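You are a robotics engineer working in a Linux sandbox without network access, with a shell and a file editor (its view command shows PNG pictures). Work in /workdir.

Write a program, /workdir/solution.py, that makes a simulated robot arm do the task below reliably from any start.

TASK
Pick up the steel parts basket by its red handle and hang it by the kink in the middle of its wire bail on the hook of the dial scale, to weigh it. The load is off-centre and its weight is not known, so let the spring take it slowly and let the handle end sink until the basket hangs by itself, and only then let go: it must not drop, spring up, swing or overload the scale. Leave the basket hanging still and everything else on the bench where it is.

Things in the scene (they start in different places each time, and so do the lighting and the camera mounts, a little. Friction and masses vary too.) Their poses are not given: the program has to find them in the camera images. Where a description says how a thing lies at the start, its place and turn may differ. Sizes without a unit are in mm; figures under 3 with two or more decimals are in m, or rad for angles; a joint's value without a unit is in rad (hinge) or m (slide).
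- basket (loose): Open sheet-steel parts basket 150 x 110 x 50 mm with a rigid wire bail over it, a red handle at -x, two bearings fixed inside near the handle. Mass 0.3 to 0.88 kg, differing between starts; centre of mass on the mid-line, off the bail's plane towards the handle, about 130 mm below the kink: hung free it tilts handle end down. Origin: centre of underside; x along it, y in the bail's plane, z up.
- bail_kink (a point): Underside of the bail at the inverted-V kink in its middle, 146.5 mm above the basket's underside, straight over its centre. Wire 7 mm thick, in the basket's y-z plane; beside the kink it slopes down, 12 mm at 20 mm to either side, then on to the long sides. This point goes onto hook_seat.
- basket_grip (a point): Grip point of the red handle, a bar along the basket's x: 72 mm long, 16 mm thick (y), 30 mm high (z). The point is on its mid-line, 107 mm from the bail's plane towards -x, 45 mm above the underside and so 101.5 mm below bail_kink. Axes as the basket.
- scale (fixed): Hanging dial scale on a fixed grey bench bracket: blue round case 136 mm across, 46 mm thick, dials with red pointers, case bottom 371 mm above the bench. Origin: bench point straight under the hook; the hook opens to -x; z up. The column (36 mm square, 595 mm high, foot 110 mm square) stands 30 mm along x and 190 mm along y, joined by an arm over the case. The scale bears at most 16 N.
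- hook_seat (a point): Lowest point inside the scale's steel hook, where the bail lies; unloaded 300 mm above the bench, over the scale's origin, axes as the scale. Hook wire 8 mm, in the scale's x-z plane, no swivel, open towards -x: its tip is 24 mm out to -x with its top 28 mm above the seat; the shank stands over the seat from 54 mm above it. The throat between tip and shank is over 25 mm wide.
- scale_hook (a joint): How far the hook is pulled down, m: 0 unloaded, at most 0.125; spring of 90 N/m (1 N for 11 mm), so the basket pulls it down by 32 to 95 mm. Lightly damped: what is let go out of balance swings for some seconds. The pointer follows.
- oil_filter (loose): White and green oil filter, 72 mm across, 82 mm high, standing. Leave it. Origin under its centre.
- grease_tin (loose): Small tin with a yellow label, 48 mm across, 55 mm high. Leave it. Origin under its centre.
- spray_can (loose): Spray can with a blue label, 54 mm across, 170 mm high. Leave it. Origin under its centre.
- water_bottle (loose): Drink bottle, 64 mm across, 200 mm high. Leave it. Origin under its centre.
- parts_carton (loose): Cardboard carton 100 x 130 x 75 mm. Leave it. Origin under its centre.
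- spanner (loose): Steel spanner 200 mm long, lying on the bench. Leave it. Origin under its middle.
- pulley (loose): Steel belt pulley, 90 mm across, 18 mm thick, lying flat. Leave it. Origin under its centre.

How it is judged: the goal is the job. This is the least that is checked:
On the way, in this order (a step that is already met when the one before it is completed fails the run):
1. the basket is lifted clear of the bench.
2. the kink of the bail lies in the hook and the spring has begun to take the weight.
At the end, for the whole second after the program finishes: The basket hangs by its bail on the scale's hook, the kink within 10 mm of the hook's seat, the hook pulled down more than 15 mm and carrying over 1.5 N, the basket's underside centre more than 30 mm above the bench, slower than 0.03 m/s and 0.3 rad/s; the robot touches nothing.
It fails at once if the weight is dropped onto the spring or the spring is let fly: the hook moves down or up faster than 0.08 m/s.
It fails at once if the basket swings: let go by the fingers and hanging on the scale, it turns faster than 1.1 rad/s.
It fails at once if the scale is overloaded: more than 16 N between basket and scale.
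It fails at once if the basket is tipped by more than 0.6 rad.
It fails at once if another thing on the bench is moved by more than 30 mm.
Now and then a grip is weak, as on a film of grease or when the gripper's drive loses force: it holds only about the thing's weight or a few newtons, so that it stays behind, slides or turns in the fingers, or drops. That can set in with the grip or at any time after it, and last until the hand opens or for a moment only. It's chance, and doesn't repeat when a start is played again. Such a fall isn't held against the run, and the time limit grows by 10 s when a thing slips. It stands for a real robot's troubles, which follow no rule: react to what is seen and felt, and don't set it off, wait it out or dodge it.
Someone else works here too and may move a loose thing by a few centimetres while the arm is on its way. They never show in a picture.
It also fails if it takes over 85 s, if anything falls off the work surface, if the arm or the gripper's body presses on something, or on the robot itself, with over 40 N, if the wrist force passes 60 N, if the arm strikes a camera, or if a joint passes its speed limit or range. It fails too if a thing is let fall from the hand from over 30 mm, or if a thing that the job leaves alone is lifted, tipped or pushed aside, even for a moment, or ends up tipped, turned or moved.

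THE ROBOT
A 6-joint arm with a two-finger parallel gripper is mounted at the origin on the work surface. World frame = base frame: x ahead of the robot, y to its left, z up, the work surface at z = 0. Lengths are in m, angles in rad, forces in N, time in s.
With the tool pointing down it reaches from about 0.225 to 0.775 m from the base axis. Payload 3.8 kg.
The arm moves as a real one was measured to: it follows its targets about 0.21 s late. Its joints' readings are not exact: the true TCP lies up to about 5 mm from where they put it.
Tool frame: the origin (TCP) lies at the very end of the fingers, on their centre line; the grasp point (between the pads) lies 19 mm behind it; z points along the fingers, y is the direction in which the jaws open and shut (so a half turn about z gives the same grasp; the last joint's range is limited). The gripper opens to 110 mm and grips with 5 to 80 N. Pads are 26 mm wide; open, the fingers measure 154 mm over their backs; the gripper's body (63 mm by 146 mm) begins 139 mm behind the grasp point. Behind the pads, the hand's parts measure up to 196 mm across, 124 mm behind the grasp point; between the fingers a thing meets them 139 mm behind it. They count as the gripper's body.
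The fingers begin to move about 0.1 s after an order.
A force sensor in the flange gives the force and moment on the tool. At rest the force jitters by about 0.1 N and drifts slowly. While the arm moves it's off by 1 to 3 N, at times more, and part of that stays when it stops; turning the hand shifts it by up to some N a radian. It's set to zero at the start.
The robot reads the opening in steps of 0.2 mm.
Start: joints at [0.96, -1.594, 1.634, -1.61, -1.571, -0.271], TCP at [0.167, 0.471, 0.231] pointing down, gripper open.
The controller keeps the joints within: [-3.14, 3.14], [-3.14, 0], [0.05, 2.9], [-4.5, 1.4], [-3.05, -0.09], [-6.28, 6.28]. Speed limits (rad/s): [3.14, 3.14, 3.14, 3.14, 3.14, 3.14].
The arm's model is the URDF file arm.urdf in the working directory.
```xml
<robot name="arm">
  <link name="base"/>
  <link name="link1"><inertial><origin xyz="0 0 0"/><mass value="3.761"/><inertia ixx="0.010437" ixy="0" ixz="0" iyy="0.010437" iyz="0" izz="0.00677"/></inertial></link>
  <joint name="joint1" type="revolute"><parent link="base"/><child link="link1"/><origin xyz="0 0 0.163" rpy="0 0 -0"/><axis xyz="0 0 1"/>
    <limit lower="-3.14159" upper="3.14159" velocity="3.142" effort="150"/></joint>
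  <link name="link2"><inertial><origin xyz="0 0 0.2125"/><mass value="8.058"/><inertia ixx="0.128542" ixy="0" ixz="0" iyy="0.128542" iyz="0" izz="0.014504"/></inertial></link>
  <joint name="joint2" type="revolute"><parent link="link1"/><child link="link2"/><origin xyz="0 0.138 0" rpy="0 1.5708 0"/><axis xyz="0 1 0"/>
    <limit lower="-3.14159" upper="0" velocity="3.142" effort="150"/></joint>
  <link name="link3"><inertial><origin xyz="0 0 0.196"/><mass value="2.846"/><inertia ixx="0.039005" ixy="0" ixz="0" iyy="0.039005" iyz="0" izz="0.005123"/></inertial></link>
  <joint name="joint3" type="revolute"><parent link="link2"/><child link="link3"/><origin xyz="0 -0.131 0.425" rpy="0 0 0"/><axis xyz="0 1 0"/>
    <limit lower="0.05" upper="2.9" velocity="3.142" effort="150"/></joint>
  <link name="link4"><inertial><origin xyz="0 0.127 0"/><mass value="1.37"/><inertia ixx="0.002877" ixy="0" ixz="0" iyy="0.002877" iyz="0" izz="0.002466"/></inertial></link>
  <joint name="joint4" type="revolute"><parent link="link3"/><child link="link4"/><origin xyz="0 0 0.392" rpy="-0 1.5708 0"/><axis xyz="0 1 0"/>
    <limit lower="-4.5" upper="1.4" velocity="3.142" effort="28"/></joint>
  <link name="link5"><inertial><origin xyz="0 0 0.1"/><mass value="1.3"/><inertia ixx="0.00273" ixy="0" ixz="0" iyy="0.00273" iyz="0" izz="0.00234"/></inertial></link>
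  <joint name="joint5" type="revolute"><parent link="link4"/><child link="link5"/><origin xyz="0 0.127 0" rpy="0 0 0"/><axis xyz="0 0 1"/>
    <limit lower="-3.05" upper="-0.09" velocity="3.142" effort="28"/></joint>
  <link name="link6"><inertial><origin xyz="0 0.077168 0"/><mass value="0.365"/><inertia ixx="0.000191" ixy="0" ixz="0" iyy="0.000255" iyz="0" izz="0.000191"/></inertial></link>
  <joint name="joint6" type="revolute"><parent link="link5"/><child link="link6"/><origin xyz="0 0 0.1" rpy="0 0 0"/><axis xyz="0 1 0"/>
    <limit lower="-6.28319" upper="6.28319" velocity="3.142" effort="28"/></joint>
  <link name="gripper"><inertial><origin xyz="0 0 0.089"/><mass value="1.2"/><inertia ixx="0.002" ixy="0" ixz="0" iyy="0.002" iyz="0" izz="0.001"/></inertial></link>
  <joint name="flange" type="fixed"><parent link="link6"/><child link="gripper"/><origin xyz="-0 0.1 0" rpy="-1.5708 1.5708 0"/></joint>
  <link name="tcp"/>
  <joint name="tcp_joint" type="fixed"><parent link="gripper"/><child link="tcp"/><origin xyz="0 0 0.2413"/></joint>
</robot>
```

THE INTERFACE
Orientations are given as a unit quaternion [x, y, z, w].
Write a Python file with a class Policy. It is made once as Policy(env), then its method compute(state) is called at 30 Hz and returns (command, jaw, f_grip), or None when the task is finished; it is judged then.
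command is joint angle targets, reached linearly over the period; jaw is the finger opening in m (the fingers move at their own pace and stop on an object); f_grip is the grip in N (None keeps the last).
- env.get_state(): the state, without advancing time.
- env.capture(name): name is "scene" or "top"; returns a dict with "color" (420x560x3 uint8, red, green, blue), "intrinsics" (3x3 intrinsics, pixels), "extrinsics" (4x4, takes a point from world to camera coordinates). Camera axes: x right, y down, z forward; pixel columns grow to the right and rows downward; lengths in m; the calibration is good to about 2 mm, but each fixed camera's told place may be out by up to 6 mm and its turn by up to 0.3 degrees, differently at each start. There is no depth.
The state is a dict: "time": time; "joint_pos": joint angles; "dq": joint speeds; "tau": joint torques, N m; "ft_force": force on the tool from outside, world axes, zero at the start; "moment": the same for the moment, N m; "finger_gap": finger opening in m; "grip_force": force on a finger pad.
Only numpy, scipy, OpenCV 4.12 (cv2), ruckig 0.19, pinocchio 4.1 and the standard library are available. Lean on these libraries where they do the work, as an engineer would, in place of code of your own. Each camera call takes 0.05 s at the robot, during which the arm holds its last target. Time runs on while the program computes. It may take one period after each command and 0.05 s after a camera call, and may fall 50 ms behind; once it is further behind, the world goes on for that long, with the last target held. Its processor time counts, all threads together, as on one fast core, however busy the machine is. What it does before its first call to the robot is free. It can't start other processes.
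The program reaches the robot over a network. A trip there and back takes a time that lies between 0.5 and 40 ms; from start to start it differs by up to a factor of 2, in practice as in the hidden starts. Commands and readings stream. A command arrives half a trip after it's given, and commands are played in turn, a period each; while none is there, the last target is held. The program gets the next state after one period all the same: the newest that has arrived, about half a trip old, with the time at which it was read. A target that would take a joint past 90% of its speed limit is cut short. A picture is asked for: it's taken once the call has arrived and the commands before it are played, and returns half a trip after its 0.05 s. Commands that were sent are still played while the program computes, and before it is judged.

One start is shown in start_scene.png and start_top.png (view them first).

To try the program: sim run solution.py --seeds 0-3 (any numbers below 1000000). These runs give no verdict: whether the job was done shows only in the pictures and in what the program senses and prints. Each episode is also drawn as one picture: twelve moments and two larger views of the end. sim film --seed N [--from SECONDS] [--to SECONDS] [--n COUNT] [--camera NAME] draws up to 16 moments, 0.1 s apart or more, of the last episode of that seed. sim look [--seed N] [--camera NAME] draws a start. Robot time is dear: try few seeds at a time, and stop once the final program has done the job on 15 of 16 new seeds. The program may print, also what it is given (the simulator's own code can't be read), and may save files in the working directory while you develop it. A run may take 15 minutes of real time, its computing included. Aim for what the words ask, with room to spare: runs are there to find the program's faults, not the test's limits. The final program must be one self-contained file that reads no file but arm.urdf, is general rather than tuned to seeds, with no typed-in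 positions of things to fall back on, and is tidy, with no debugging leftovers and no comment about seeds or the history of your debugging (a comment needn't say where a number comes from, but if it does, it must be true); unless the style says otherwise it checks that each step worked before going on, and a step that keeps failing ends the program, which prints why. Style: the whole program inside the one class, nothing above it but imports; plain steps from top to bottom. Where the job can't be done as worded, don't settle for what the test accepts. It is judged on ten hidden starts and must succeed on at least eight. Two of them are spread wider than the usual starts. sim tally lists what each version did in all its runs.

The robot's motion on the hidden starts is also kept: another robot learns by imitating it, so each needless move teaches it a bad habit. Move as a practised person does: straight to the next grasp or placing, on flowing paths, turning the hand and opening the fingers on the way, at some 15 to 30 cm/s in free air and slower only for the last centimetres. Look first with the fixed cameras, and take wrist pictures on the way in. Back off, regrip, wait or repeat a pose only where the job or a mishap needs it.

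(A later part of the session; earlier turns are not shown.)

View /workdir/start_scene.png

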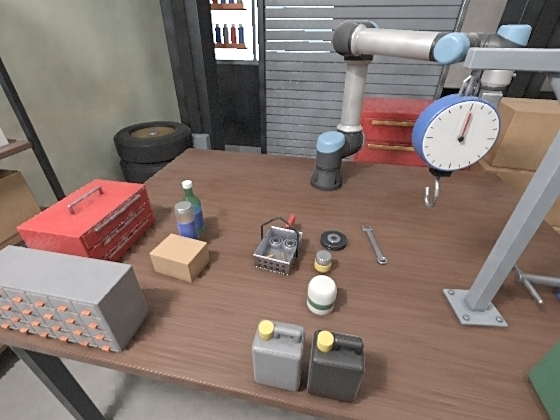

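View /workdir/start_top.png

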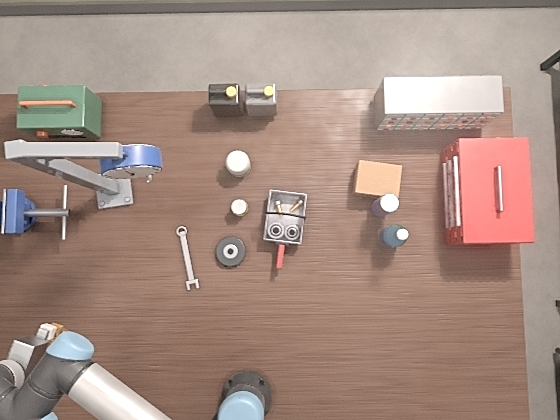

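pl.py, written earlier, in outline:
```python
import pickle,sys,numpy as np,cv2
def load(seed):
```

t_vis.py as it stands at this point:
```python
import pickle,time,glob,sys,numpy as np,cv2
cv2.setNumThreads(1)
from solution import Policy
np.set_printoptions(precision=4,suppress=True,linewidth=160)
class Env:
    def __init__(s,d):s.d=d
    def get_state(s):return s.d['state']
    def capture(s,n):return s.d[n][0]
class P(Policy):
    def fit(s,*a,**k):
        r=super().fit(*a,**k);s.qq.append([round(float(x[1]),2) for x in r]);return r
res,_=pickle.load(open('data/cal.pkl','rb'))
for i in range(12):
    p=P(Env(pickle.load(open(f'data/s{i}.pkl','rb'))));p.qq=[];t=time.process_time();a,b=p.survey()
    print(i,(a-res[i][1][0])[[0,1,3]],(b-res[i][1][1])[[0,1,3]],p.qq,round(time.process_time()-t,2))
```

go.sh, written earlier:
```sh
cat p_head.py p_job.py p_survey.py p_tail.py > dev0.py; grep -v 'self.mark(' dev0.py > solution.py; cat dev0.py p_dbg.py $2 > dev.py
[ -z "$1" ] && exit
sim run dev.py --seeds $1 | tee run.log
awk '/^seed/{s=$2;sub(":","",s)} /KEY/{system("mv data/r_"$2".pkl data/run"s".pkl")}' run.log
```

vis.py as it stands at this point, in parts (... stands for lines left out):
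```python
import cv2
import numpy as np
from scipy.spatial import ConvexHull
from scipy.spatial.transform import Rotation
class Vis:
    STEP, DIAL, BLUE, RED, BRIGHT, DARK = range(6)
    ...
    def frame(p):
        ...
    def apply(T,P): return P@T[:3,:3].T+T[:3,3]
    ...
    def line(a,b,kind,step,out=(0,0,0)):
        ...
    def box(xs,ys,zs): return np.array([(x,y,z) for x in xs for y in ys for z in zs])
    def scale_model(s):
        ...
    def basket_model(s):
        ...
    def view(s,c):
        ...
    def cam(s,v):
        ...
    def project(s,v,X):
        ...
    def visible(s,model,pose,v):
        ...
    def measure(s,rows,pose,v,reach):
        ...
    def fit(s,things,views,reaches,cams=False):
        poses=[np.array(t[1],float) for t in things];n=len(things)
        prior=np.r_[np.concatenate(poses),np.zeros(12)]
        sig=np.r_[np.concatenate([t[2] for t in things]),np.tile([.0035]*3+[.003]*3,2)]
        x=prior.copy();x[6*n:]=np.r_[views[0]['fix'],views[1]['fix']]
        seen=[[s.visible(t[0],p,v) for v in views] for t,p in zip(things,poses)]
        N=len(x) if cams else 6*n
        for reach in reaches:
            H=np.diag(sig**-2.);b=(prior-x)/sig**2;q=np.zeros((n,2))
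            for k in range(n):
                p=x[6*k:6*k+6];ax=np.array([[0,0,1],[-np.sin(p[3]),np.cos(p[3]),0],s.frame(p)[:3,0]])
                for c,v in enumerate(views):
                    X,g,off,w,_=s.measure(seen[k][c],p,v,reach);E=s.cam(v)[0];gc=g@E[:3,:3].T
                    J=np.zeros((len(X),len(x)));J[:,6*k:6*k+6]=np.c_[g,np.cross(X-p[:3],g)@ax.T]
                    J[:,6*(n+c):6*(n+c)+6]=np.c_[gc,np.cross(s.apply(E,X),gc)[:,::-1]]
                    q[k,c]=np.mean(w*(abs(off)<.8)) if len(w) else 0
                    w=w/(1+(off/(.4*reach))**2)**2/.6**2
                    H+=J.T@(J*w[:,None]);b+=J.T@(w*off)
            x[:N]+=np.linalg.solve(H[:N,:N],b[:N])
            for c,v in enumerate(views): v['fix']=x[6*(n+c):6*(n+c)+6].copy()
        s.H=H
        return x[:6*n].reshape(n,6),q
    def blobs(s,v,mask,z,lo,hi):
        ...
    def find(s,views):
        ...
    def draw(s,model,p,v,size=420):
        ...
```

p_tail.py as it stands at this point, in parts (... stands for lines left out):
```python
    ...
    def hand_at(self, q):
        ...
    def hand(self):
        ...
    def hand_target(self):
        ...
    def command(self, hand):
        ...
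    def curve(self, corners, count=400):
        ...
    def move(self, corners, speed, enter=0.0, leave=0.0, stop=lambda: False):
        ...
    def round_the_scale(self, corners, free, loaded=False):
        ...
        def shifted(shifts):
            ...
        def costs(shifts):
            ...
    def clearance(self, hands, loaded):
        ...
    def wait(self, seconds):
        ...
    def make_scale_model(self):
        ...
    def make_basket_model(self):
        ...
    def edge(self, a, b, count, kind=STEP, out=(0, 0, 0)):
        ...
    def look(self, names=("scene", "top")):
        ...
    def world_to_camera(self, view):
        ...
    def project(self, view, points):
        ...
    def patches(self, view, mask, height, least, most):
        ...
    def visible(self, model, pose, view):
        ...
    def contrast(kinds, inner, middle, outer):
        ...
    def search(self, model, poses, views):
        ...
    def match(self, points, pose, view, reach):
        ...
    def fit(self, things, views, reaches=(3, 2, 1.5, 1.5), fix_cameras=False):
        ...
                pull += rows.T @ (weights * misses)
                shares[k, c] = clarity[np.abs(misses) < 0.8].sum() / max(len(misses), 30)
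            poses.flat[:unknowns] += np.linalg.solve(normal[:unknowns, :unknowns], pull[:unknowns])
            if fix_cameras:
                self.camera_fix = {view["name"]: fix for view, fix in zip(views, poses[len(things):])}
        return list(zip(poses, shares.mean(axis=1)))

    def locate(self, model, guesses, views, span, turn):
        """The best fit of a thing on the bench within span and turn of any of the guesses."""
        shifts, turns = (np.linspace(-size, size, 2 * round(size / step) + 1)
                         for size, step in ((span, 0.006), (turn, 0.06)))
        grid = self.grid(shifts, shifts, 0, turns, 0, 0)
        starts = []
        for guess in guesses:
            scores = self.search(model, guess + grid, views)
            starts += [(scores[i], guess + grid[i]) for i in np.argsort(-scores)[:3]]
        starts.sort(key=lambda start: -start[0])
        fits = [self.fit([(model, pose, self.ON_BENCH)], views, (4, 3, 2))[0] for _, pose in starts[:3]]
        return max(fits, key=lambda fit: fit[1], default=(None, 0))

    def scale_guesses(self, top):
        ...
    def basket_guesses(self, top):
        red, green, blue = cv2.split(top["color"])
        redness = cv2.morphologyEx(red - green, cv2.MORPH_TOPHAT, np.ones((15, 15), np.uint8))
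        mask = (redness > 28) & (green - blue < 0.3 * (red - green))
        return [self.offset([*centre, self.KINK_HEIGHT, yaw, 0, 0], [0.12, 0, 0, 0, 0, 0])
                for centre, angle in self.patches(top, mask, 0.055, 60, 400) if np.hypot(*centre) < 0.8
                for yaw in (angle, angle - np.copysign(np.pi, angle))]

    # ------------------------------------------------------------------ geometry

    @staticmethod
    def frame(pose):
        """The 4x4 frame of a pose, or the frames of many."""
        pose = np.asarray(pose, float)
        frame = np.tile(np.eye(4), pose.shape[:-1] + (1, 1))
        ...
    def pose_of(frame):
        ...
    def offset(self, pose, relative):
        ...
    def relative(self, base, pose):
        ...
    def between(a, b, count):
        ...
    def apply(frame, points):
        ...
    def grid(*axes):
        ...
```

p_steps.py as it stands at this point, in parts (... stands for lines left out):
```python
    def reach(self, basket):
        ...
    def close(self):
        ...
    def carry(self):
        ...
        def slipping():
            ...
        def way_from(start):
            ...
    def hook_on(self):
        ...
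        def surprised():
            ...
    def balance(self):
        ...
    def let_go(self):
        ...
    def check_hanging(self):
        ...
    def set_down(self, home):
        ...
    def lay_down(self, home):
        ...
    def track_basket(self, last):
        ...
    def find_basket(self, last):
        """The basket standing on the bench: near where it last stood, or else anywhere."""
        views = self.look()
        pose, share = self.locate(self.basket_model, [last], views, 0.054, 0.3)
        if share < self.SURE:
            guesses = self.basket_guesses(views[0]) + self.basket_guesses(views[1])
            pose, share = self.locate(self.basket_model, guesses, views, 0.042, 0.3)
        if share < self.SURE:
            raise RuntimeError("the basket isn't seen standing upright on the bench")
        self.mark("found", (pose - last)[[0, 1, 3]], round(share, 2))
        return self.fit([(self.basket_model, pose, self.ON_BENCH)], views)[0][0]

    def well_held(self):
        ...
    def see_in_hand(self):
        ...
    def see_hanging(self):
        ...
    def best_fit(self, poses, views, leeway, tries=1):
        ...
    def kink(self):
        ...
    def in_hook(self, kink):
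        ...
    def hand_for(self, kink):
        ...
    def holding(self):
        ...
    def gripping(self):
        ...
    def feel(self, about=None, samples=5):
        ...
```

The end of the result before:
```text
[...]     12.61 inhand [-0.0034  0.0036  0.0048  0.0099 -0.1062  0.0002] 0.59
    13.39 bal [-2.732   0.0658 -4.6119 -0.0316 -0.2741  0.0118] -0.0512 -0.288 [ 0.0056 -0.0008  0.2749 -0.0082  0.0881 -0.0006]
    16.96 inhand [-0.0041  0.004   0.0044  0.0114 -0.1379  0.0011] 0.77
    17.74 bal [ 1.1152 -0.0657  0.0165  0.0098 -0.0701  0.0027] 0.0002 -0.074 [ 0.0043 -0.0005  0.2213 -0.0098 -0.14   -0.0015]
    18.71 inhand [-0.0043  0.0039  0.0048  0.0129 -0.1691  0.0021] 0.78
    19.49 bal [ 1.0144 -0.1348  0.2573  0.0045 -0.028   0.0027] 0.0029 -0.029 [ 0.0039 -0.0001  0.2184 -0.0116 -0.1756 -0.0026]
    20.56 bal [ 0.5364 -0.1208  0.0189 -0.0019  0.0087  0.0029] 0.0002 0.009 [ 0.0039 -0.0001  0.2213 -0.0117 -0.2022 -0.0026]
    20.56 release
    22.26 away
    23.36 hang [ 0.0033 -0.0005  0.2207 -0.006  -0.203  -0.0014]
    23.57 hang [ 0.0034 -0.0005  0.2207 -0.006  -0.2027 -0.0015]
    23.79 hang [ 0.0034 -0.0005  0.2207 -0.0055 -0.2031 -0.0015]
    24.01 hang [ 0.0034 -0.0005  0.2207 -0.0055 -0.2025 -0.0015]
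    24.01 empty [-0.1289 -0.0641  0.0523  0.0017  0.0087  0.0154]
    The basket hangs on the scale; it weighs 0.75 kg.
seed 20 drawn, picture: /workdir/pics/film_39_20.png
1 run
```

```bash
cd /workdir; cat > t_vis.py <<'E'
from pl import *
from solution import Policy
cv2.setNumThreads(1);rng=np.random.default_rng(1)
class Env:
    def __init__(s,v):s.v=v
    def get_state(s):return dict(joint_pos=np.zeros(6),finger_gap=0)
    def capture(s,n):return [v for v in s.v if v['name']==n][0]
bad=0
for i in range(21):
    vs=load(i)[2][0][1];a0,b0=Policy(Env(vs)).survey();o=[]
    for k in range(6):
        w=[dict(v,extrinsics=Policy.frame(rng.normal(size=6)*.0025)@v['extrinsics'],color=(v['color']*rng.uniform(.6,1.3)*rng.uniform(.92,1.08,3)).clip(0,255).astype(np.uint8)) for v in vs]
        try:
            a,b=Policy(Env(w)).survey();e=max(np.linalg.norm((a-a0)[:2]),np.linalg.norm((b-b0)[:2]));o.append("%.0f/%.0f"%(e*1e3,1e3*max(abs(a-a0)[3],abs(b-b0)[3])))
        except RuntimeError as e:o.append(str(e)[-18:]);bad+=1
    print(i,o)
print(bad)
E
OMP_NUM_THREADS=1 python3 t_vis.py; sed -n 1,330p solution.py
```

```text
0 ['1/1', '6/1', '1/2', '3/4', '2/2', '2/1']
1 ['3/3', '4/1', '1/3', '6/5', 'dle is not in view', '2/1']
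2 ['2/2', '6/5', '3/0', " can't be made out", '3/2', '2/1']
3 [" can't be made out", '3/3', '3/0', '2/3', " can't be made out", '5/3']
4 ['dle is not in view', '3/4', 'dle is not in view', '3/1', 'dle is not in view', '2/6']
5 ['7/2', '4/2', '3/2', '3/4', '3/2', '5/3']
6 ['3/7', " can't be made out", '5/1', '4/1', '5/26', '0/9']
7 ['5/3', '3/5', '3/2', '4/3', '3/3', '1/1']
8 ['2/2', '3/3', 'dle is not in view', '5/2', '5/1', " can't be made out"]
9 ['1/2', '2/1', '3/2', '2/3', '4/1', '4/4']
10 ['3/1', '4/5', '5/3', '3/2', '4/3', '2/1']
11 ['4/2', '5/2', '1/2', '2/1', '1/2', '3/2']
12 [" can't be made out", '4/8', " can't be made out", " can't be made out", '5/1', 'dle is not in view']
13 ['dle is not in view', '1/1', '3/3', '3/4', 'dle is not in view', 'dle is not in view']
14 ['2/4', '2/3', '3/5', " can't be made out", 'dle is not in view', '1/1']
15 ['2/21', '4/1', '6/1', '5/2', '8/23', '6/20']
16 ['7/8', 'dle is not in view', '4/2', " can't be made out", '4/2', '3/5']
17 ['1/3', '4/4', '2/1', '2/4', '3/3', '3/4']
18 ['3/2', '3/2', 'dle is not in view', 'dle is not in view', '2/5', '1/1']
19 ['2/3', '5/3', '2/3', '2/3', " can't be made out", '2/4']
20 ['3/5', '5/11', '3/2', '3/4', '1/4', '4/8']
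24
import cv2
import numpy as np
import pinocchio as pin
import ruckig
from scipy.interpolate import BSpline
from scipy.optimize import least_squares
from scipy.spatial import ConvexHull
from scipy.spatial.distance import cdist
from scipy.spatial.transform import Rotation


class Policy:
    """Hangs the parts basket on the dial scale.

    A pose is [x, y, z, yaw, pitch, roll]. The basket's pose is that of the kink in its bail.
    The hand's pose is that of the grasp point, with the axes of the basket that it holds.
    """

    DT = 1 / 30
    KINK_HEIGHT = 0.1465
    GRIP = np.array([-0.107, 0, -0.1015, 0, 0, 0])      # the hand's pose, seen from the kink
    PENDULUM = 0.13                                     # from the kink down to the centre of mass
    SEAT_HEIGHT = 0.3015                                # of the kink, which rides just above the hook's seat
    SPRING = 90.0
    GATE = np.array([-0.07, 0, 0.338, 0, 0, 0])         # the kink before the throat, seen from the scale
    UP = np.array([0, 0, 1.0, 0, 0, 0])
    GENTLY = 0.03                                       # speed while the bail bears on the hook
    JAW_OPEN = 0.05
    FIRM = 80.0
    ROTORS = np.repeat([1.95, 0.215], 3)                # the drives' inertia and viscous drag
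    DRAG = np.repeat([0.25, 0.02], 3)
    STEP, DIAL, BLUE, RED, BRIGHT, DARK = range(6)      # how an edge or a wire shows in a picture
    SURE = 0.42                                         # share of matching points that confirms a fit
    ON_BENCH = np.array([0.05, 0.05, 1e-5, 0.5, 1e-5, 1e-5])    # how far a fit may alter a pose
    IN_AIR = np.array([0.008, 0.008, 0.008, 0.02, 0.04, 0.003])
    ASKEW = np.array([0.02, 0.02, 0.02, 0.3, 0.1, 0.3])

    def __init__(self, env):
        self.arm = pin.buildModelFromUrdf("arm.urdf")
        # Going by the empty arm's torques, the hand's mass and mass moment slightly exceed the URDF's.
        hand = self.arm.inertias[6].toDynamicParameters()
        hand[[0, 2]] += 0.006, 0.012
        self.arm.inertias[6] = pin.Inertia.FromDynamicParameters(hand)
        self.arm_data = self.arm.createData()
        self.tcp = self.arm.getFrameId("tcp")
        self.scale_model = self.make_scale_model()
        self.basket_model = self.make_basket_model()
        self.camera_fix = {"scene": np.zeros(6), "top": np.zeros(6)}
        self.scale = None       # the scale's pose
        self.held = self.GRIP   # the hand's pose seen from the kink, as last measured
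        self.weight = None
        self.recent = []        # the latest states
        self.env = env
        self.state = env.get_state()
        self.q = np.array(self.state["joint_pos"])
        self.tcp_to_hand = self.frame([0, 0, -0.019, 0, 0, np.pi])
        self.jaw, self.grip = self.state["finger_gap"], 20.0
        self.steps = self.job()

    def compute(self, state):
        self.state = state
        self.recent = self.recent[-15:] + [state]
        try:
            next(self.steps)
        except StopIteration:
            return None
        except RuntimeError as reason:
            print("Stopped:", reason)
            return None
        return self.q.copy(), self.jaw, self.grip

    # ------------------------------------------------------------------ the job

    def job(self):
        """The steps from top to bottom; each yield gives one command to the robot."""
        self.scale, basket = self.survey()
        if np.cos(self.hand()[3] - basket[3]) < 0:      # a half turn gives the same grasp: take the nearer
            self.tcp_to_hand = self.tcp_to_hand @ self.frame([0, 0, 0, np.pi, 0, 0])
        for _ in range(4):
            basket = yield from self.reach(basket)
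            if (yield from self.close()) and (yield from self.carry()) and (yield from self.hook_on()):
                break
            print("The grip didn't hold: setting the basket down to take it again.")
            yield from self.set_down(basket)
            basket = self.find_basket(basket)
        else:
            raise RuntimeError("the grip keeps failing")
        yield from self.balance()
        yield from self.let_go()
        yield from self.check_hanging()

    def survey(self):
        """Find the scale and the basket, and by them bring the two cameras into agreement."""
        views = self.look()
        scale, _ = self.locate(self.scale_model, self.scale_guesses(views[1]), views, 0.036, 0.36)
        basket, _ = self.locate(self.basket_model, self.basket_guesses(views[1]), views, 0.018, 0.12)
        if scale is None or basket is None:
            raise RuntimeError("the scale or the basket's handle is not in view")
        things = [(self.scale_model, scale, self.ON_BENCH), (self.basket_model, basket, self.ON_BENCH)]
        fits = self.fit(things, views, (6, 5, 4, 3, 3, 2, 2, 1.5, 1.5), fix_cameras=True)
        if min(share for _, share in fits) < 0.5:
            raise RuntimeError("the scale or the basket can't be made out")
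        return fits[0][0], fits[1][0]

    def reach(self, basket):
        """Bring the open fingers round the handle. Returns where the basket then stands."""
        self.jaw = self.JAW_OPEN
        for _ in range(4):
            start, grasp = self.hand_target(), self.offset(basket, self.GRIP)
            corners, pace = [], 0.0
            if (np.abs(self.relative(grasp, start)[:4]) > [0.05, 0.01, 0.05, 0.2]).any():
                above = grasp + 0.15 * self.UP
                corners = [start + 0.15 * self.UP] if start[2] < 0.15 else []
                corners += [*self.between([start, *corners][-1], above, 2), above, grasp + 0.06 * self.UP]
                yield from self.move(self.round_the_scale(corners, [-4, -3]), 0.3, leave=0.05)
                basket = self.track_basket(basket)      # someone may have moved it meanwhile
                grasp = self.offset(basket, self.GRIP)
                corners, pace = [grasp + 0.055 * self.UP, grasp + 0.045 * self.UP], 0.05
            if (yield from self.move(corners + [grasp], 0.1, pace, stop=lambda: self.feel()[2] > 5)):
                basket = self.track_basket(basket)
                if np.linalg.norm((self.offset(basket, self.GRIP) - grasp)[:3]) < 0.006:
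                    return basket
            else:
                print("The fingers met something on the way down: looking again.")
                yield from self.move([self.hand_target() + 0.08 * self.UP], 0.15)
                basket = self.find_basket(basket)
        raise RuntimeError("the fingers can't get round the handle")

    def close(self):
        """Close gently, then grip hard: the load tries to turn the handle between the pads."""
        self.grip, self.held = self.FIRM, self.GRIP
        for self.jaw in np.linspace(self.JAW_OPEN, 0, 17):
            yield
        for _ in range(12):
            if self.gripping():
                return True
            yield
        return False

    def carry(self):
        """Lift the basket and bring its bail in front of the hook. False if the grip gives way."""
        clear = self.hand()[2] + 0.02

        def slipping():
            load = self.feel(samples=7)
            hangs_slack = load[4] < 0.035 * max(-load[2], 3.0)
            return not self.gripping() or (self.hand()[2] > clear and hangs_slack)

        def way_from(start):
            gate = self.hand_for(self.GATE)
            rise = (gate[2] - start[2]) * self.UP
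            corners = [start + 0.5 * rise, start + 0.9 * rise, *self.between(start + rise, gate, 1), gate]
            return self.round_the_scale(corners, [1, 2], loaded=True)

        lifted = self.hand_target() + 0.045 * self.UP
        way = way_from(lifted)
        if not (yield from self.move([lifted], 0.09, leave=0.09, stop=slipping)):
            return False
        for pace in (0.09, 0.0, 0.0):
            if (yield from self.move(way, 0.25, pace, stop=slipping)):
                return True
            yield from self.wait(0.4)
            if slipping() or not self.well_held():
                return False
            way = way_from(self.hand_target())
        return False

    def hook_on(self):
        """Weigh the basket, pass its bail through the throat and lower it onto the spring."""
        def surprised():
            pull = self.SPRING * max(self.SEAT_HEIGHT - self.kink()[2], 0)
            load = self.feel()
            return (abs(load[2] + self.weight - pull) > 1.3 or np.hypot(*load[:2]) > 2 + 0.6 * pull
                    or not self.gripping())

        for _ in range(4):
            yield from self.wait(0.55)
            load = self.feel(samples=13)
            self.weight = -load[2]
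            if self.weight < 2 or not self.well_held():
                return False
            kink, hand = self.relative(self.scale, self.kink()), self.relative(self.scale, self.hand())
            off_centre = hand[0] + load[4] / self.weight - kink[0]
            tilt = np.clip(kink[4] + np.arcsin(np.clip(off_centre / self.PENDULUM, -1, 1)), -0.4, 0)
            depth = self.weight / self.SPRING

            through = [self.hand_for([0, 0, self.SEAT_HEIGHT + 0.006, 0, 0, 0])]
            if not self.in_hook(kink):
                if np.linalg.norm((kink - self.GATE)[:3]) > 0.016:
                    yield from self.move([self.hand_for(self.GATE)], 0.1)
                through = [self.hand_for([x, 0, self.GATE[2], 0, 0, 0]) for x in (-0.055, -0.02, 0)] + through
            down = [self.hand_for([0, 0, self.SEAT_HEIGHT - sunk * depth, 0, turned * tilt, 0])
                    for sunk, turned in ((0.3, 0), (0.7, 0.5), (1, 1))]
            if ((yield from self.move(through, 0.065, leave=self.GENTLY, stop=surprised))
                    and (yield from self.move(down, self.GENTLY, self.GENTLY, stop=surprised))):
                return True

            print("The load isn't what the spring should give: looking at the bail.")
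            yield from self.wait(0.7)
            if not self.holding():
                return any(self.see_hanging() is not None for _ in range(8))
            relief = self.feel(samples=9)[2] + self.weight
            if not self.see_in_hand():
                return False
            kink = self.relative(self.scale, self.kink())
            if relief > 0.4 and np.hypot(*kink[:2]) < 0.018:
                return True
            if not self.in_hook(kink):      # ease off the hook, then back away from it
                eased = self.relative(self.scale, self.hand()) + max(relief / self.SPRING, -0.004) * self.UP
                back = np.r_[self.GATE[0] + self.GRIP[0] - 0.01, eased[1:]]
                yield from self.move([self.offset(self.scale, pose) for pose in (eased, eased, eased, back)], 0.05)
        raise RuntimeError("the bail doesn't go into the hook")

    def balance(self):
        """Give way to the load on the hand until the basket hangs by itself."""
        for _ in range(10):
            yield from self.wait(0.65)
            if not self.holding():
                return
            load = self.feel(self.kink(), samples=15)
            rise, turn = load[2] / self.SPRING, load[4] / (self.weight * self.PENDULUM)
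            kink = self.relative(self.scale, self.kink())
            seated = np.hypot(*kink[:2]) < 0.004
            if seated and abs(rise) < 0.002 and abs(turn) < 0.05:
                return
            kink += [*(np.zeros(2) if seated else -kink[:2]), rise, 0, np.clip(0.9 * turn, -0.3, 0.3), 0]
            if kink[2] < self.SEAT_HEIGHT - 0.12 or abs(kink[4]) > 0.5:
                raise RuntimeError("the scale doesn't take the basket's weight")
            limit = np.linalg.norm(load[:3]) + self.weight
            yield from self.move([self.hand_for(kink)], self.GENTLY,
                                 stop=lambda: np.linalg.norm(self.feel()[:3]) > limit)
            if abs(rise) > 0.01 or abs(turn) > 0.15 or not seated:      # the handle may be slipping
                yield from self.wait(0.35)
                self.see_in_hand()
        raise RuntimeError("the basket doesn't come into balance")

    def let_go(self):
        """Let the pads' pressure fade, so that they brake any last settling, then withdraw."""
        if self.holding():
            for self.grip in np.geomspace(self.FIRM, 5, 18):
                yield
            yield from self.wait(0.15)
            self.jaw = self.state["finger_gap"] - 0.0002
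            while self.state["grip_force"] > 0.1 and self.jaw < 0.0175:
                self.jaw += 0.0008 * self.DT
                yield
        for self.jaw in np.geomspace(max(self.jaw, 0.016), self.JAW_OPEN, 9):
            yield
        yield from self.move([self.offset(self.hand_target(), [-0.05, 0, 0.06, 0, 0, 0])], 0.15)

    def check_hanging(self):
        """Watch until the basket is seen to hang still on the hook."""
        handles = []
        for _ in range(120):
            yield from self.wait(0.1)
            basket = self.see_hanging()
            if basket is not None:
                handles.append(self.offset(basket, self.GRIP)[:3])
                if len(handles) >= 4 and np.ptp(handles[-4:], axis=0).max() < 0.002:
                    print(f"The basket hangs on the scale; it weighs {self.weight / 9.81:.2f} kg.")
                    return
        raise RuntimeError("the basket isn't seen to hang still on the hook")

    def set_down(self, home):
        """After a slip: put the basket back on the bench if it is still in the hand, and open the hand."""
        for _ in range(5):
            yield from self.wait(0.3)
            if not self.holding() or self.hand()[2] < self.KINK_HEIGHT + self.GRIP[2] + 0.003:
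                break
            if self.see_in_hand():
                yield from self.lay_down(home)
                break
        else:
            raise RuntimeError("the basket has shifted in the hand and can't be made out")
        self.jaw = self.JAW_OPEN
        yield from self.wait(0.6)

    def lay_down(self, home):
        """Stand the drooping basket on its far edge, then let it pivot in the fingers until it is level."""
        far_edge = [0.075, 0, -self.KINK_HEIGHT, 0, 0, 0]
        edge = self.offset(self.kink(), far_edge)
        axes = self.frame(edge)
        edge[3:] = np.arctan2(-axes[0, 1], axes[1, 1]), np.arctan2(-axes[2, 0], axes[2, 2]), 0
        aloft = edge[2] > 0.03
        x, y, _, yaw, _, _ = self.offset(home, far_edge) if aloft else edge
        hand = self.relative(edge, self.hand())
        arc = np.array([self.offset([x, y, 0, yaw, pitch, 0], hand) for pitch in np.linspace(edge[4], 0, 8)])
        arc[:, 3:] = arc[0, 3:]
        if aloft:
            start, above = self.hand_target() + max(0.16 - edge[2], 0.01) * self.UP, arc[0] + 0.16 * self.UP
            corners = [arc[0] + 0.02 * self.UP]
            if np.hypot(x - edge[0], y - edge[1]) > 0.03:
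                corners = [start, start, *self.between(start, above, 2), above, above, *corners]
                corners = self.round_the_scale(corners, [2, 3], loaded=True)
            if not (yield from self.move(corners, 0.2, stop=lambda: not self.holding())):
                return
        if edge[2] > 0.006:
            free = self.feel()[2]
            yield from self.move([arc[0] - 0.004 * self.UP], self.GENTLY, stop=lambda: self.feel()[2] > free + 2)
        self.grip = 10.0
        yield from self.move(arc[1:], 0.08, stop=lambda: self.feel()[2] > 20)
        yield from self.wait(0.25)

    # ------------------------------------------------------------------ where the basket is

    def track_basket(self, last):
        """One quick look to see that the basket still stands where it did; a search if not."""
        pose, share = self.fit([(self.basket_model, last, self.ON_BENCH)], self.look(["scene"]))[0]
        return pose if share > 0.58 and np.linalg.norm((pose - last)[:3]) < 0.004 else self.find_basket(last)

    def find_basket(self, last):
        """The basket standing on the bench: near where it last stood, or else anywhere."""
        views = self.look()
        pose, share = self.locate(self.basket_model, [last], views, 0.054, 0.3)
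        if share < self.SURE:
            guesses = self.basket_guesses(views[0]) + self.basket_guesses(views[1])
            pose, share = self.locate(self.basket_model, guesses, views, 0.042, 0.3)
        if share < self.SURE:
            raise RuntimeError("the basket isn't seen standing upright on the bench")
        return self.fit([(self.basket_model, pose, self.ON_BENCH)], views)[0][0]

    def well_held(self):
        """Is the basket gripped, and turned in the fingers no more than the wrist has room to make up for?"""
        if not (self.gripping() and self.see_in_hand()):
            return False
        wrist = self.offset(self.hand_for(self.GATE), 0.322 * self.UP)
        return (np.abs(self.held[3:]) < [0.15, 0.5, 0.15]).all() and np.hypot(*wrist[:2]) > 0.21

    def see_in_hand(self):
        """Measure how the basket sits in the hand; search widely if it has slipped. False if unseen."""
```

```bash
cd /workdir; python3 - <<'E'
def rep(a,b):
    global s
    assert a in s,a
    s=s.replace(a,b)
s=open('p_tail.py').read()
rep('''        for reach in reaches:
            normal''','''        poses[len(things):] = [self.camera_fix[view["name"]] for view in views]
        for reach in reaches:
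            normal''')
a=s.index("    def locate(");b=s.index("    # ------------------------------------------------------------------ geometry")
s=s[:a]+'''    def locate(self, model, guesses, views, span, turn, fix_cameras=False):
        """The best fit of a thing on the bench within span and turn of any of the guesses."""
        shifts, turns = (np.linspace(-size, size, 2 * round(size / step) + 1)
                         for size, step in ((span, 0.006), (turn, 0.06)))
        grid = self.grid(shifts, shifts, 0, turns, 0, 0)
        poses = np.reshape([guess + grid for guess in guesses], (-1, 6))
        scores = np.ravel([self.search(model, guess + grid, views) for guess in guesses])
        fits, cameras = [(None, 0, self.camera_fix)], self.camera_fix
        for _ in range(4 if guesses else 0):
            start = poses[scores.argmax()]
            scores[(np.abs(poses - start)[:, :4] < [0.007, 0.007, 1, 0.07]).all(axis=1)] = 0
            self.camera_fix = cameras
            reaches = (7, 6, 5, 4, 3, 2, 1.5) if fix_cameras else (4, 3, 2)
            fits.append((*self.fit([(model, start, self.ON_BENCH)], views, reaches, fix_cameras)[0], self.camera_fix))
            if fits[-1][1] > 0.7:
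                break
        pose, share, self.camera_fix = max(fits, key=lambda fit: fit[1])
        return pose, share

    def scale_guesses(self, top):
        """Rough poses from the blue patches that could be the scale's case."""
        red, green, blue = cv2.split(top["color"])
        mask = (blue - red > 25) & (blue - green > 0.35 * (blue - red))
        return [np.array([*centre, 0, angle % np.pi - np.pi / 2, 0, 0])
                for centre, angle in self.patches(top, mask, 0.48, 200, 3000) if 0.35 < np.hypot(*centre) < 0.95]

    def basket_guesses(self, view):
        """Rough poses, either way round, from the red patches that could be the handle."""
        redness = cv2.GaussianBlur(view["color"] @ np.float32([1, -2, 1]), (0, 0), 0.8)
        redness = cv2.morphologyEx(redness, cv2.MORPH_TOPHAT, np.ones((15, 15), np.uint8))
        handles = []
        for level in (45, 28, 15):
            for centre, angle in self.patches(view, redness > level, 0.055, 50, 400):
                if np.hypot(*centre) < 0.78 and all(np.hypot(*(centre - other)) > 0.015 for other, _ in handles):
                    handles.append((centre, angle))
        return [self.offset([*centre, self.KINK_HEIGHT, yaw, 0, 0], [0.12, 0, 0, 0, 0, 0])
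                for centre, angle in handles for yaw in (angle, angle + np.pi)]

'''+s[b:]
open('p_tail.py','w').write(s)
s=open('p_survey.py').read()
a=s.index("        scale, _ =");b=s.index("        things =")
s=s[:a]+'''        scale, share = self.locate(self.scale_model, self.scale_guesses(views[1]), views, 0.036, 0.36, True)
        if share < self.SURE:
            raise RuntimeError("the scale isn't seen")
        basket = self.spot_basket(views)
'''+s[b:]
rep("(6, 5, 4, 3, 3, 2, 2, 1.5, 1.5)","(4, 3, 3, 2, 2, 1.5, 1.5)")
rep("< 0.5:","< self.SURE:")
open('p_survey.py','w').write(s)
s=open('p_steps.py').read()
a=s.index("        if share < self.SURE:\n            guesses");b=s.index('        self.mark("found"')
s=s[:a]+'''        if share < self.SURE:
            pose = self.spot_basket(views)
        pose, share = self.fit([(self.basket_model, pose, self.ON_BENCH)], views)[0]
        if share < self.SURE:
            raise RuntimeError("the basket isn't seen standing upright on the bench")
'''+s[b:]
rep('''        return self.fit([(self.basket_model, pose, self.ON_BENCH)], views)[0][0]
''','''        return pose

    def spot_basket(self, views):
        """The basket's likeliest pose, going by its handle in the top view, or failing that the other."""
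        best = self.locate(self.basket_model, self.basket_guesses(views[1]), views, 0.024, 0.18)
        if best[1] < self.SURE:
            other = self.locate(self.basket_model, self.basket_guesses(views[0]), views, 0.054, 0.36)
            best = max(best, other, key=lambda fit: fit[1])
        if best[0] is None:
            raise RuntimeError("the basket's handle isn't seen")
        return best[0]
''')
open('p_steps.py','w').write(s)
E
bash go.sh; time OMP_NUM_THREADS=1 python3 t_vis.py
```

```text
0 ['2/1', '5/2', '1/2', '3/4', '2/2', '2/1']
1 ['3/3', '4/1', '1/3', '6/5', '2/2', '2/1']
2 ['2/1', '6/3', '3/1', "e scale isn't seen", '3/2', '2/1']
3 ['5/1', '3/3', '3/0', '2/3', '2/4', '5/3']
4 ['1/5', '3/1', '2/0', '3/2', '3/5', '2/3']
5 ['7/2', '4/2', '3/2', '3/4', '3/2', '5/4']
6 ['3/7', "e scale isn't seen", '5/1', '4/1', '3/2', '0/9']
7 ['5/3', '3/5', '3/2', '4/2', '3/3', '1/1']
8 ['2/2', '3/3', '1/2', '5/2', '5/1', '4/3']
9 ['1/2', '2/1', '3/2', '2/3', '4/1', '4/4']
10 ['3/1', '4/5', '5/3', '3/2', '4/3', '2/2']
11 ['4/2', '5/2', '1/2', '2/1', '1/2', '3/2']
12 ["e scale isn't seen", '4/8', "e scale isn't seen", "e scale isn't seen", '5/2', "e scale isn't seen"]
13 ["e scale isn't seen", '1/1', '3/3', '3/4', '1/2', "e scale isn't seen"]
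14 ['2/4', '2/1', '3/5', "e scale isn't seen", "e scale isn't seen", '1/1']
15 ['4/2', '4/1', '6/1', '5/2', '3/3', '1/2']
16 ['6/6', '3/1', '3/2', '2/6', '4/2', '3/5']
17 ['1/3', '4/4', '2/1', '2/4', '3/3', '3/3']
18 ['3/2', '3/2', '3/3', '2/6', '2/6', '1/1']
19 ['3/2', '5/3', '2/6', '2/3', "e scale isn't seen", '1/4']
20 ['3/4', '5/9', '3/3', '3/3', '2/2', '4/8']
11

real	1m32.784s
user	1m29.917s
sys	0m2.647s
```

```bash
cd /workdir; python3 - <<'E'
s=open('t_vis.py').read()
s=s.replace("    vs=load(i)[2][0][1];a0,b0=Policy(Env(vs)).survey();o=[]","    vs=load(i)[2][0][1];o=[];use=i in(2,6,12,13,14,19)\n    if use:a0,b0=Policy(Env(vs)).survey()").replace("        try:","        if not use:continue\n        try:")
s=s.replace("bad+=1","bad+=1;p=Policy(Env(w));t=p.look()[1];print(i,[(g-a0)[[0,1,3]] for g in p.scale_guesses(t)],[x['color'].mean((0,1)) for x in w]);r,g,b=cv2.split(t['color']);im=w[1]['color'].copy();im[(b-r>25)&(b-g>.35*(b-r))]=(255,0,255);ims.append(im[60:260,:260,::-1])").replace("bad=0","bad=0;ims=[]")
s+="\nims+=[ims[0]]*12;cv2.imwrite('pics/ov.png',np.vstack([np.hstack(ims[k:k+4]) for k in(0,4,8)]))"
open('t_vis2.py','w').write(s)
E
OMP_NUM_THREADS=1 python3 t_vis2.py | grep array
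```

View /workdir/pics/ov.png

```text
2 [array([-0.012, -0.041,  1.089])] [array([135.117, 112.666, 109.761]), array([124.848,  90.79 ,  90.445])]
6 [array([-0.002, -0.044, -0.713])] [array([83.495, 68.682, 71.713]), array([124.179, 105.885,  86.287])]
12 [array([ 0.011, -0.017,  1.361]), array([-0.006, -0.068,  1.643]), array([-0.166,  0.282, -1.2  ])] [array([150.406, 140.022, 121.244]), array([155.128, 149.186, 124.71 ])]
12 [array([ 0.006, -0.01 ,  1.256]), array([-0.011, -0.059,  1.688]), array([-0.17 ,  0.294, -1.198])] [array([170.057, 158.095, 151.664]), array([151.491, 133.136, 115.558])]
12 [array([ 0.005, -0.009,  1.315]), array([-0.013, -0.059,  1.679]), array([-0.172,  0.294, -1.198])] [array([139.   , 138.354, 131.632]), array([142.533, 135.097, 112.442])]
12 [array([-0.014, -0.056,  1.643]), array([-0.174,  0.295, -1.202])] [array([184.425, 168.006, 146.268]), array([146.903, 152.696, 129.179])]
13 [] [array([134.178, 115.131, 109.849]), array([126.95 , 101.135,  88.103])]
13 [] [array([122.987, 106.56 , 103.324]), array([128.248,  95.737,  93.008])]
14 [array([ 0.024, -0.047, -1.231]), array([-0.062,  0.251, -1.742])] [array([145.378, 123.64 , 116.625]), array([100.057,  87.745,  74.695])]
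14 [array([ 0.019, -0.049, -1.291]), array([-0.067,  0.248, -1.719])] [array([148.057, 122.327, 131.417]), array([148.048, 137.034, 110.268])]
19 [array([ 0.012, -0.004,  1.477]), array([-0.009, -0.051,  1.238]), array([-0.049,  0.268, -0.983])] [array([133.709, 118.702, 112.728]), array([144.061, 118.401, 105.404])]
```

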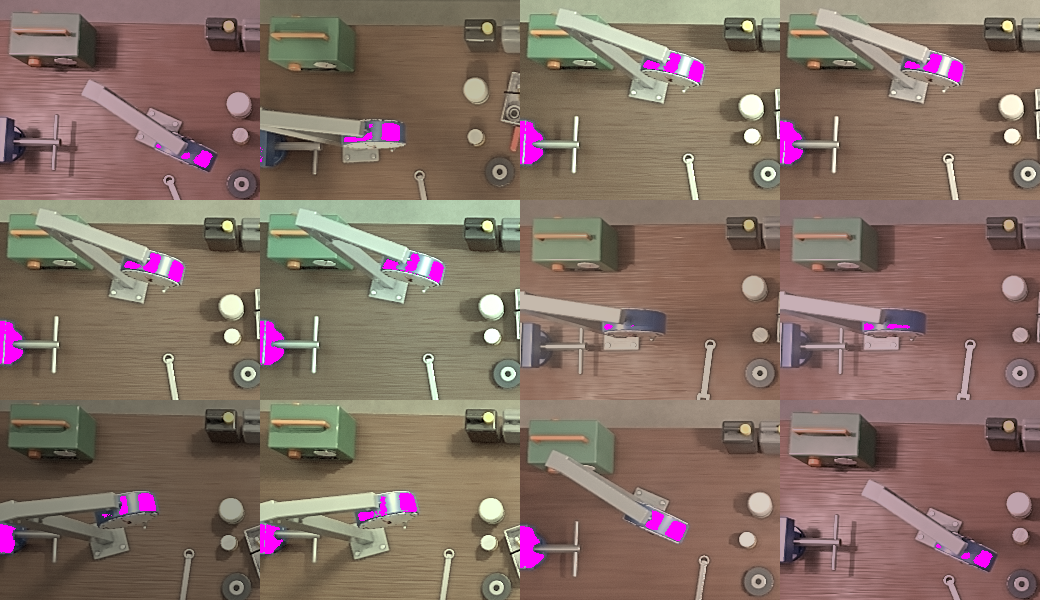

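```bash
cd /workdir; python3 - <<'E'
def rep(a,b):
    global s
    assert a in s,a
    s=s.replace(a,b)
s=open('p_tail.py').read()
a=s.index("    def scale_guesses(");b=s.index("    def basket_guesses(")
s=s[:a]+'''    def scale_guesses(self, top, level):
        """Rough poses from the patches, bluer than level, that could be the scale's case."""
        picture = cv2.GaussianBlur(top["color"], (0, 0), 1.0)
        red, green, blue = cv2.split(picture / picture.mean(axis=(0, 1)))
        mask = ((blue - red > level) & (blue - green > 0.35 * (blue - red))).astype(np.uint8)
        mask = cv2.morphologyEx(mask, cv2.MORPH_OPEN, np.ones((3, 3), np.uint8))
        mask = cv2.morphologyEx(mask, cv2.MORPH_CLOSE, np.ones((13, 13), np.uint8))     # bridges highlights
        return [np.array([*centre, 0, angle % np.pi - np.pi / 2, 0, 0])
                for centre, angle in self.patches(top, mask, 0.48, 150, 3000) if 0.35 < np.hypot(*centre) < 0.95]

'''+s[b:]
open('p_tail.py','w').write(s)
s=open('p_survey.py').read()
rep('''        scale, share = self.locate(self.scale_model, self.scale_guesses(views[1]), views, 0.036, 0.36, True)
''','''        guesses = self.scale_guesses(views[1], 0.42)
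        scale, share = self.locate(self.scale_model, guesses, views, 0.036, 0.3, fix_cameras=True)
        if share < 0.6:     # the patches mislead: search wider, with the hook opening roughly towards the robot
            guesses = [np.array([x, y, 0, np.arctan2(y, x) + turn, 0, 0])
                       for x, y, *_ in guesses + self.scale_guesses(views[1], 0.3) for turn in (-0.45, 0.45)]
            scale, share = self.locate(self.scale_model, guesses, views, 0.06, 0.45, fix_cameras=True)
''')
open('p_survey.py','w').write(s)
s=open('t_vis.py').read()
rep("a0,b0=Policy(Env(vs)).survey();o=[]","import time;t=time.process_time();p=Policy(Env(vs));a0,b0=p.survey();o=[round(time.process_time()-t,2),min(((g-a0)[[0,1,3]] for g in p.scale_guesses(p.look()[1],.42)),key=lambda d:np.hypot(*d[:2]),default=None)]")
open('t_vis.py','w').write(s)
E
bash go.sh; time OMP_NUM_THREADS=1 python3 t_vis.py
```

```text
0 [0.57, array([-0.001, -0.005,  0.049]), '2/1', '5/2', "e scale isn't seen", '3/4', '2/2', '2/1']
1 [0.51, array([ 0.006, -0.007,  0.03 ]), '3/3', '4/1', '1/3', '6/5', '2/2', '2/1']
2 [0.47, array([-0.014, -0.028,  0.224]), '2/1', '6/5', '3/0', '2/4', '3/1', '2/0']
3 [0.71, array([ 0.003, -0.008,  0.111]), "e scale isn't seen", '3/3', '3/0', '2/3', '2/4', '5/3']
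4 [0.68, array([-0.006, -0.022,  0.072]), '1/5', '3/1', '2/0', '3/2', '3/5', '2/3']
5 [0.7, array([-0.006, -0.011,  0.11 ]), '7/2', '4/2', '3/2', '3/4', '3/2', '5/4']
6 [0.59, array([ 0.   , -0.015,  0.11 ]), '3/7', '5/3', '5/1', '4/1', '3/2', '0/9']
7 [0.63, array([ 0.002, -0.011,  0.11 ]), '5/3', '3/5', '3/2', '4/2', '2/3', '1/1']
8 [0.48, array([ 0.002, -0.015,  0.036]), '2/2', '3/3', '1/2', '5/2', '5/1', '4/4']
9 [0.84, array([ 0.002, -0.005,  0.044]), '1/2', '2/1', '3/2', '2/3', '4/1', '4/4']
10 [0.76, array([-0.002, -0.009,  0.112]), '3/1', '4/5', '5/3', '3/2', '4/3', '2/2']
11 [0.48, array([-0.004, -0.018,  0.134]), '4/2', '5/2', '1/2', '2/1', '1/2', '3/2']
12 [0.46, array([-0.003, -0.027,  0.006]), '5/2', '4/8', '2/5', '2/0', '5/2', '2/8']
13 [0.52, array([-0.001, -0.005,  0.144]), '3/0', '2/1', '3/3', '3/4', "e scale isn't seen", '4/2']
14 [0.64, array([ 0.01 , -0.021, -0.003]), '2/4', '2/1', '3/5', '1/1', '3/2', '1/1']
15 [0.7, array([-0.001, -0.029, -0.056]), '4/2', '4/1', '6/1', '5/2', '3/3', '1/2']
16 [0.57, array([ 0.005, -0.017,  0.006]), '6/6', '3/1', '3/1', '2/6', '4/2', '3/5']
17 [0.6, array([-0.002, -0.002,  0.126]), '1/3', '4/4', '2/1', '2/4', '3/3', '3/4']
18 [0.63, array([-0.01 , -0.029,  0.021]), '3/2', '3/2', '3/3', '4/8', '2/5', '1/1']
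19 [0.5, array([-0.01 , -0.026, -0.053]), '3/2', '5/3', '2/6', '2/3', '3/5', '2/4']
20 [0.67, array([ 0.002, -0.015,  0.094]), '3/4', '5/9', '3/3', '3/3', '2/2', '4/8']
3

real	2m14.427s
user	2m9.847s
sys	0m4.320s
```

```bash
cd /workdir; python3 - <<'E'
s=open('p_survey.py').read()
s=s.replace('''            guesses = [np.array([x, y''','''            guesses += self.scale_guesses(views[1], 0.3) + self.scale_guesses(views[1], 0.7)
            guesses = [np.array([x, y''').replace("in guesses + self.scale_guesses(views[1], 0.3) for","in guesses for")
open('p_survey.py','w').write(s)
E
bash go.sh; OMP_NUM_THREADS=1 python3 t_vis.py | grep -e seen -e out -e '^[0-9]*$'; grep -n mark solution.py; awk 'length>120' solution.py; sim run solution.py --seeds 100-107
```

```text
13 [0.43, array([-0.001, -0.005,  0.144]), '3/0', '2/1', '3/3', '3/4', "e scale isn't seen", '4/2']
1
seed 100: ran (18.67 s, 0.32 s of it while the program computed)
  peaks (forces smoothed over 0.04 s; joint_speed as a share of its limit): {'wrist_N': 4.21, 'joint_speed': 0.38}
  printed:
    The basket hangs on the scale; it weighs 0.34 kg.
seed 101: ran (20.02 s, 0.33 s of it while the program computed)
  peaks (forces smoothed over 0.04 s; joint_speed as a share of its limit): {'wrist_N': 6.85, 'joint_speed': 0.48}
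  printed:
    The basket hangs on the scale; it weighs 0.60 kg.
seed 102: ran (23.49 s, 0.47 s of it while the program computed)
  peaks (forces smoothed over 0.04 s; joint_speed as a share of its limit): {'wrist_N': 8.6, 'joint_speed': 0.31}; upsets: ['basket was moved 26 mm at 3.4 s']
  printed:
    The grip didn't hold: setting the basket down to take it again.
    The basket hangs on the scale; it weighs 0.77 kg.
seed 103: ran (19.9 s, 0.51 s of it while the program computed)
  peaks (forces smoothed over 0.04 s; joint_speed as a share of its limit): {'wrist_N': 4.56, 'joint_speed': 0.32}; upsets: ['basket was moved 18 mm at 3.6 s']
  printed:
    The basket hangs on the scale; it weighs 0.37 kg.
seed 104: ran (19.06 s, 0.24 s of it while the program computed)
  peaks (forces smoothed over 0.04 s; joint_speed as a share of its limit): {'wrist_N': 6.97, 'joint_speed': 0.26}
  printed:
    The basket hangs on the scale; it weighs 0.60 kg.
seed 105: ran (23.18 s, 0.68 s of it while the program computed)
  peaks (forces smoothed over 0.04 s; joint_speed as a share of its limit): {'wrist_N': 8.28, 'joint_speed': 0.34}; upsets: ['basket was moved 29 mm at 3.4 s']
  printed:
    The load isn't what the spring should give: looking at the bail.
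    The basket hangs on the scale; it weighs 0.49 kg.
seed 106: ran (20.52 s, 0.3 s of it while the program computed)
  peaks (forces smoothed over 0.04 s; joint_speed as a share of its limit): {'wrist_N': 9.0, 'joint_speed': 0.25}
  printed:
    The basket hangs on the scale; it weighs 0.81 kg.
seed 107: ran (21.72 s, 0.43 s of it while the program computed)
  peaks (forces smoothed over 0.04 s; joint_speed as a share of its limit): {'wrist_N': 9.68, 'joint_speed': 0.28}
  printed:
    The basket hangs on the scale; it weighs 0.87 kg.
seed 100 drawn, picture: /workdir/pics/film_47_100.png
seed 101 drawn, picture: /workdir/pics/film_47_101.png
seed 102 drawn, picture: /workdir/pics/film_47_102.png
seed 103 drawn, picture: /workdir/pics/film_47_103.png
seed 104 drawn, picture: /workdir/pics/film_47_104.png
seed 105 drawn, picture: /workdir/pics/film_47_105.png
seed 106 drawn, picture: /workdir/pics/film_47_106.png
seed 107 drawn, picture: /workdir/pics/film_47_107.png
8 run
```

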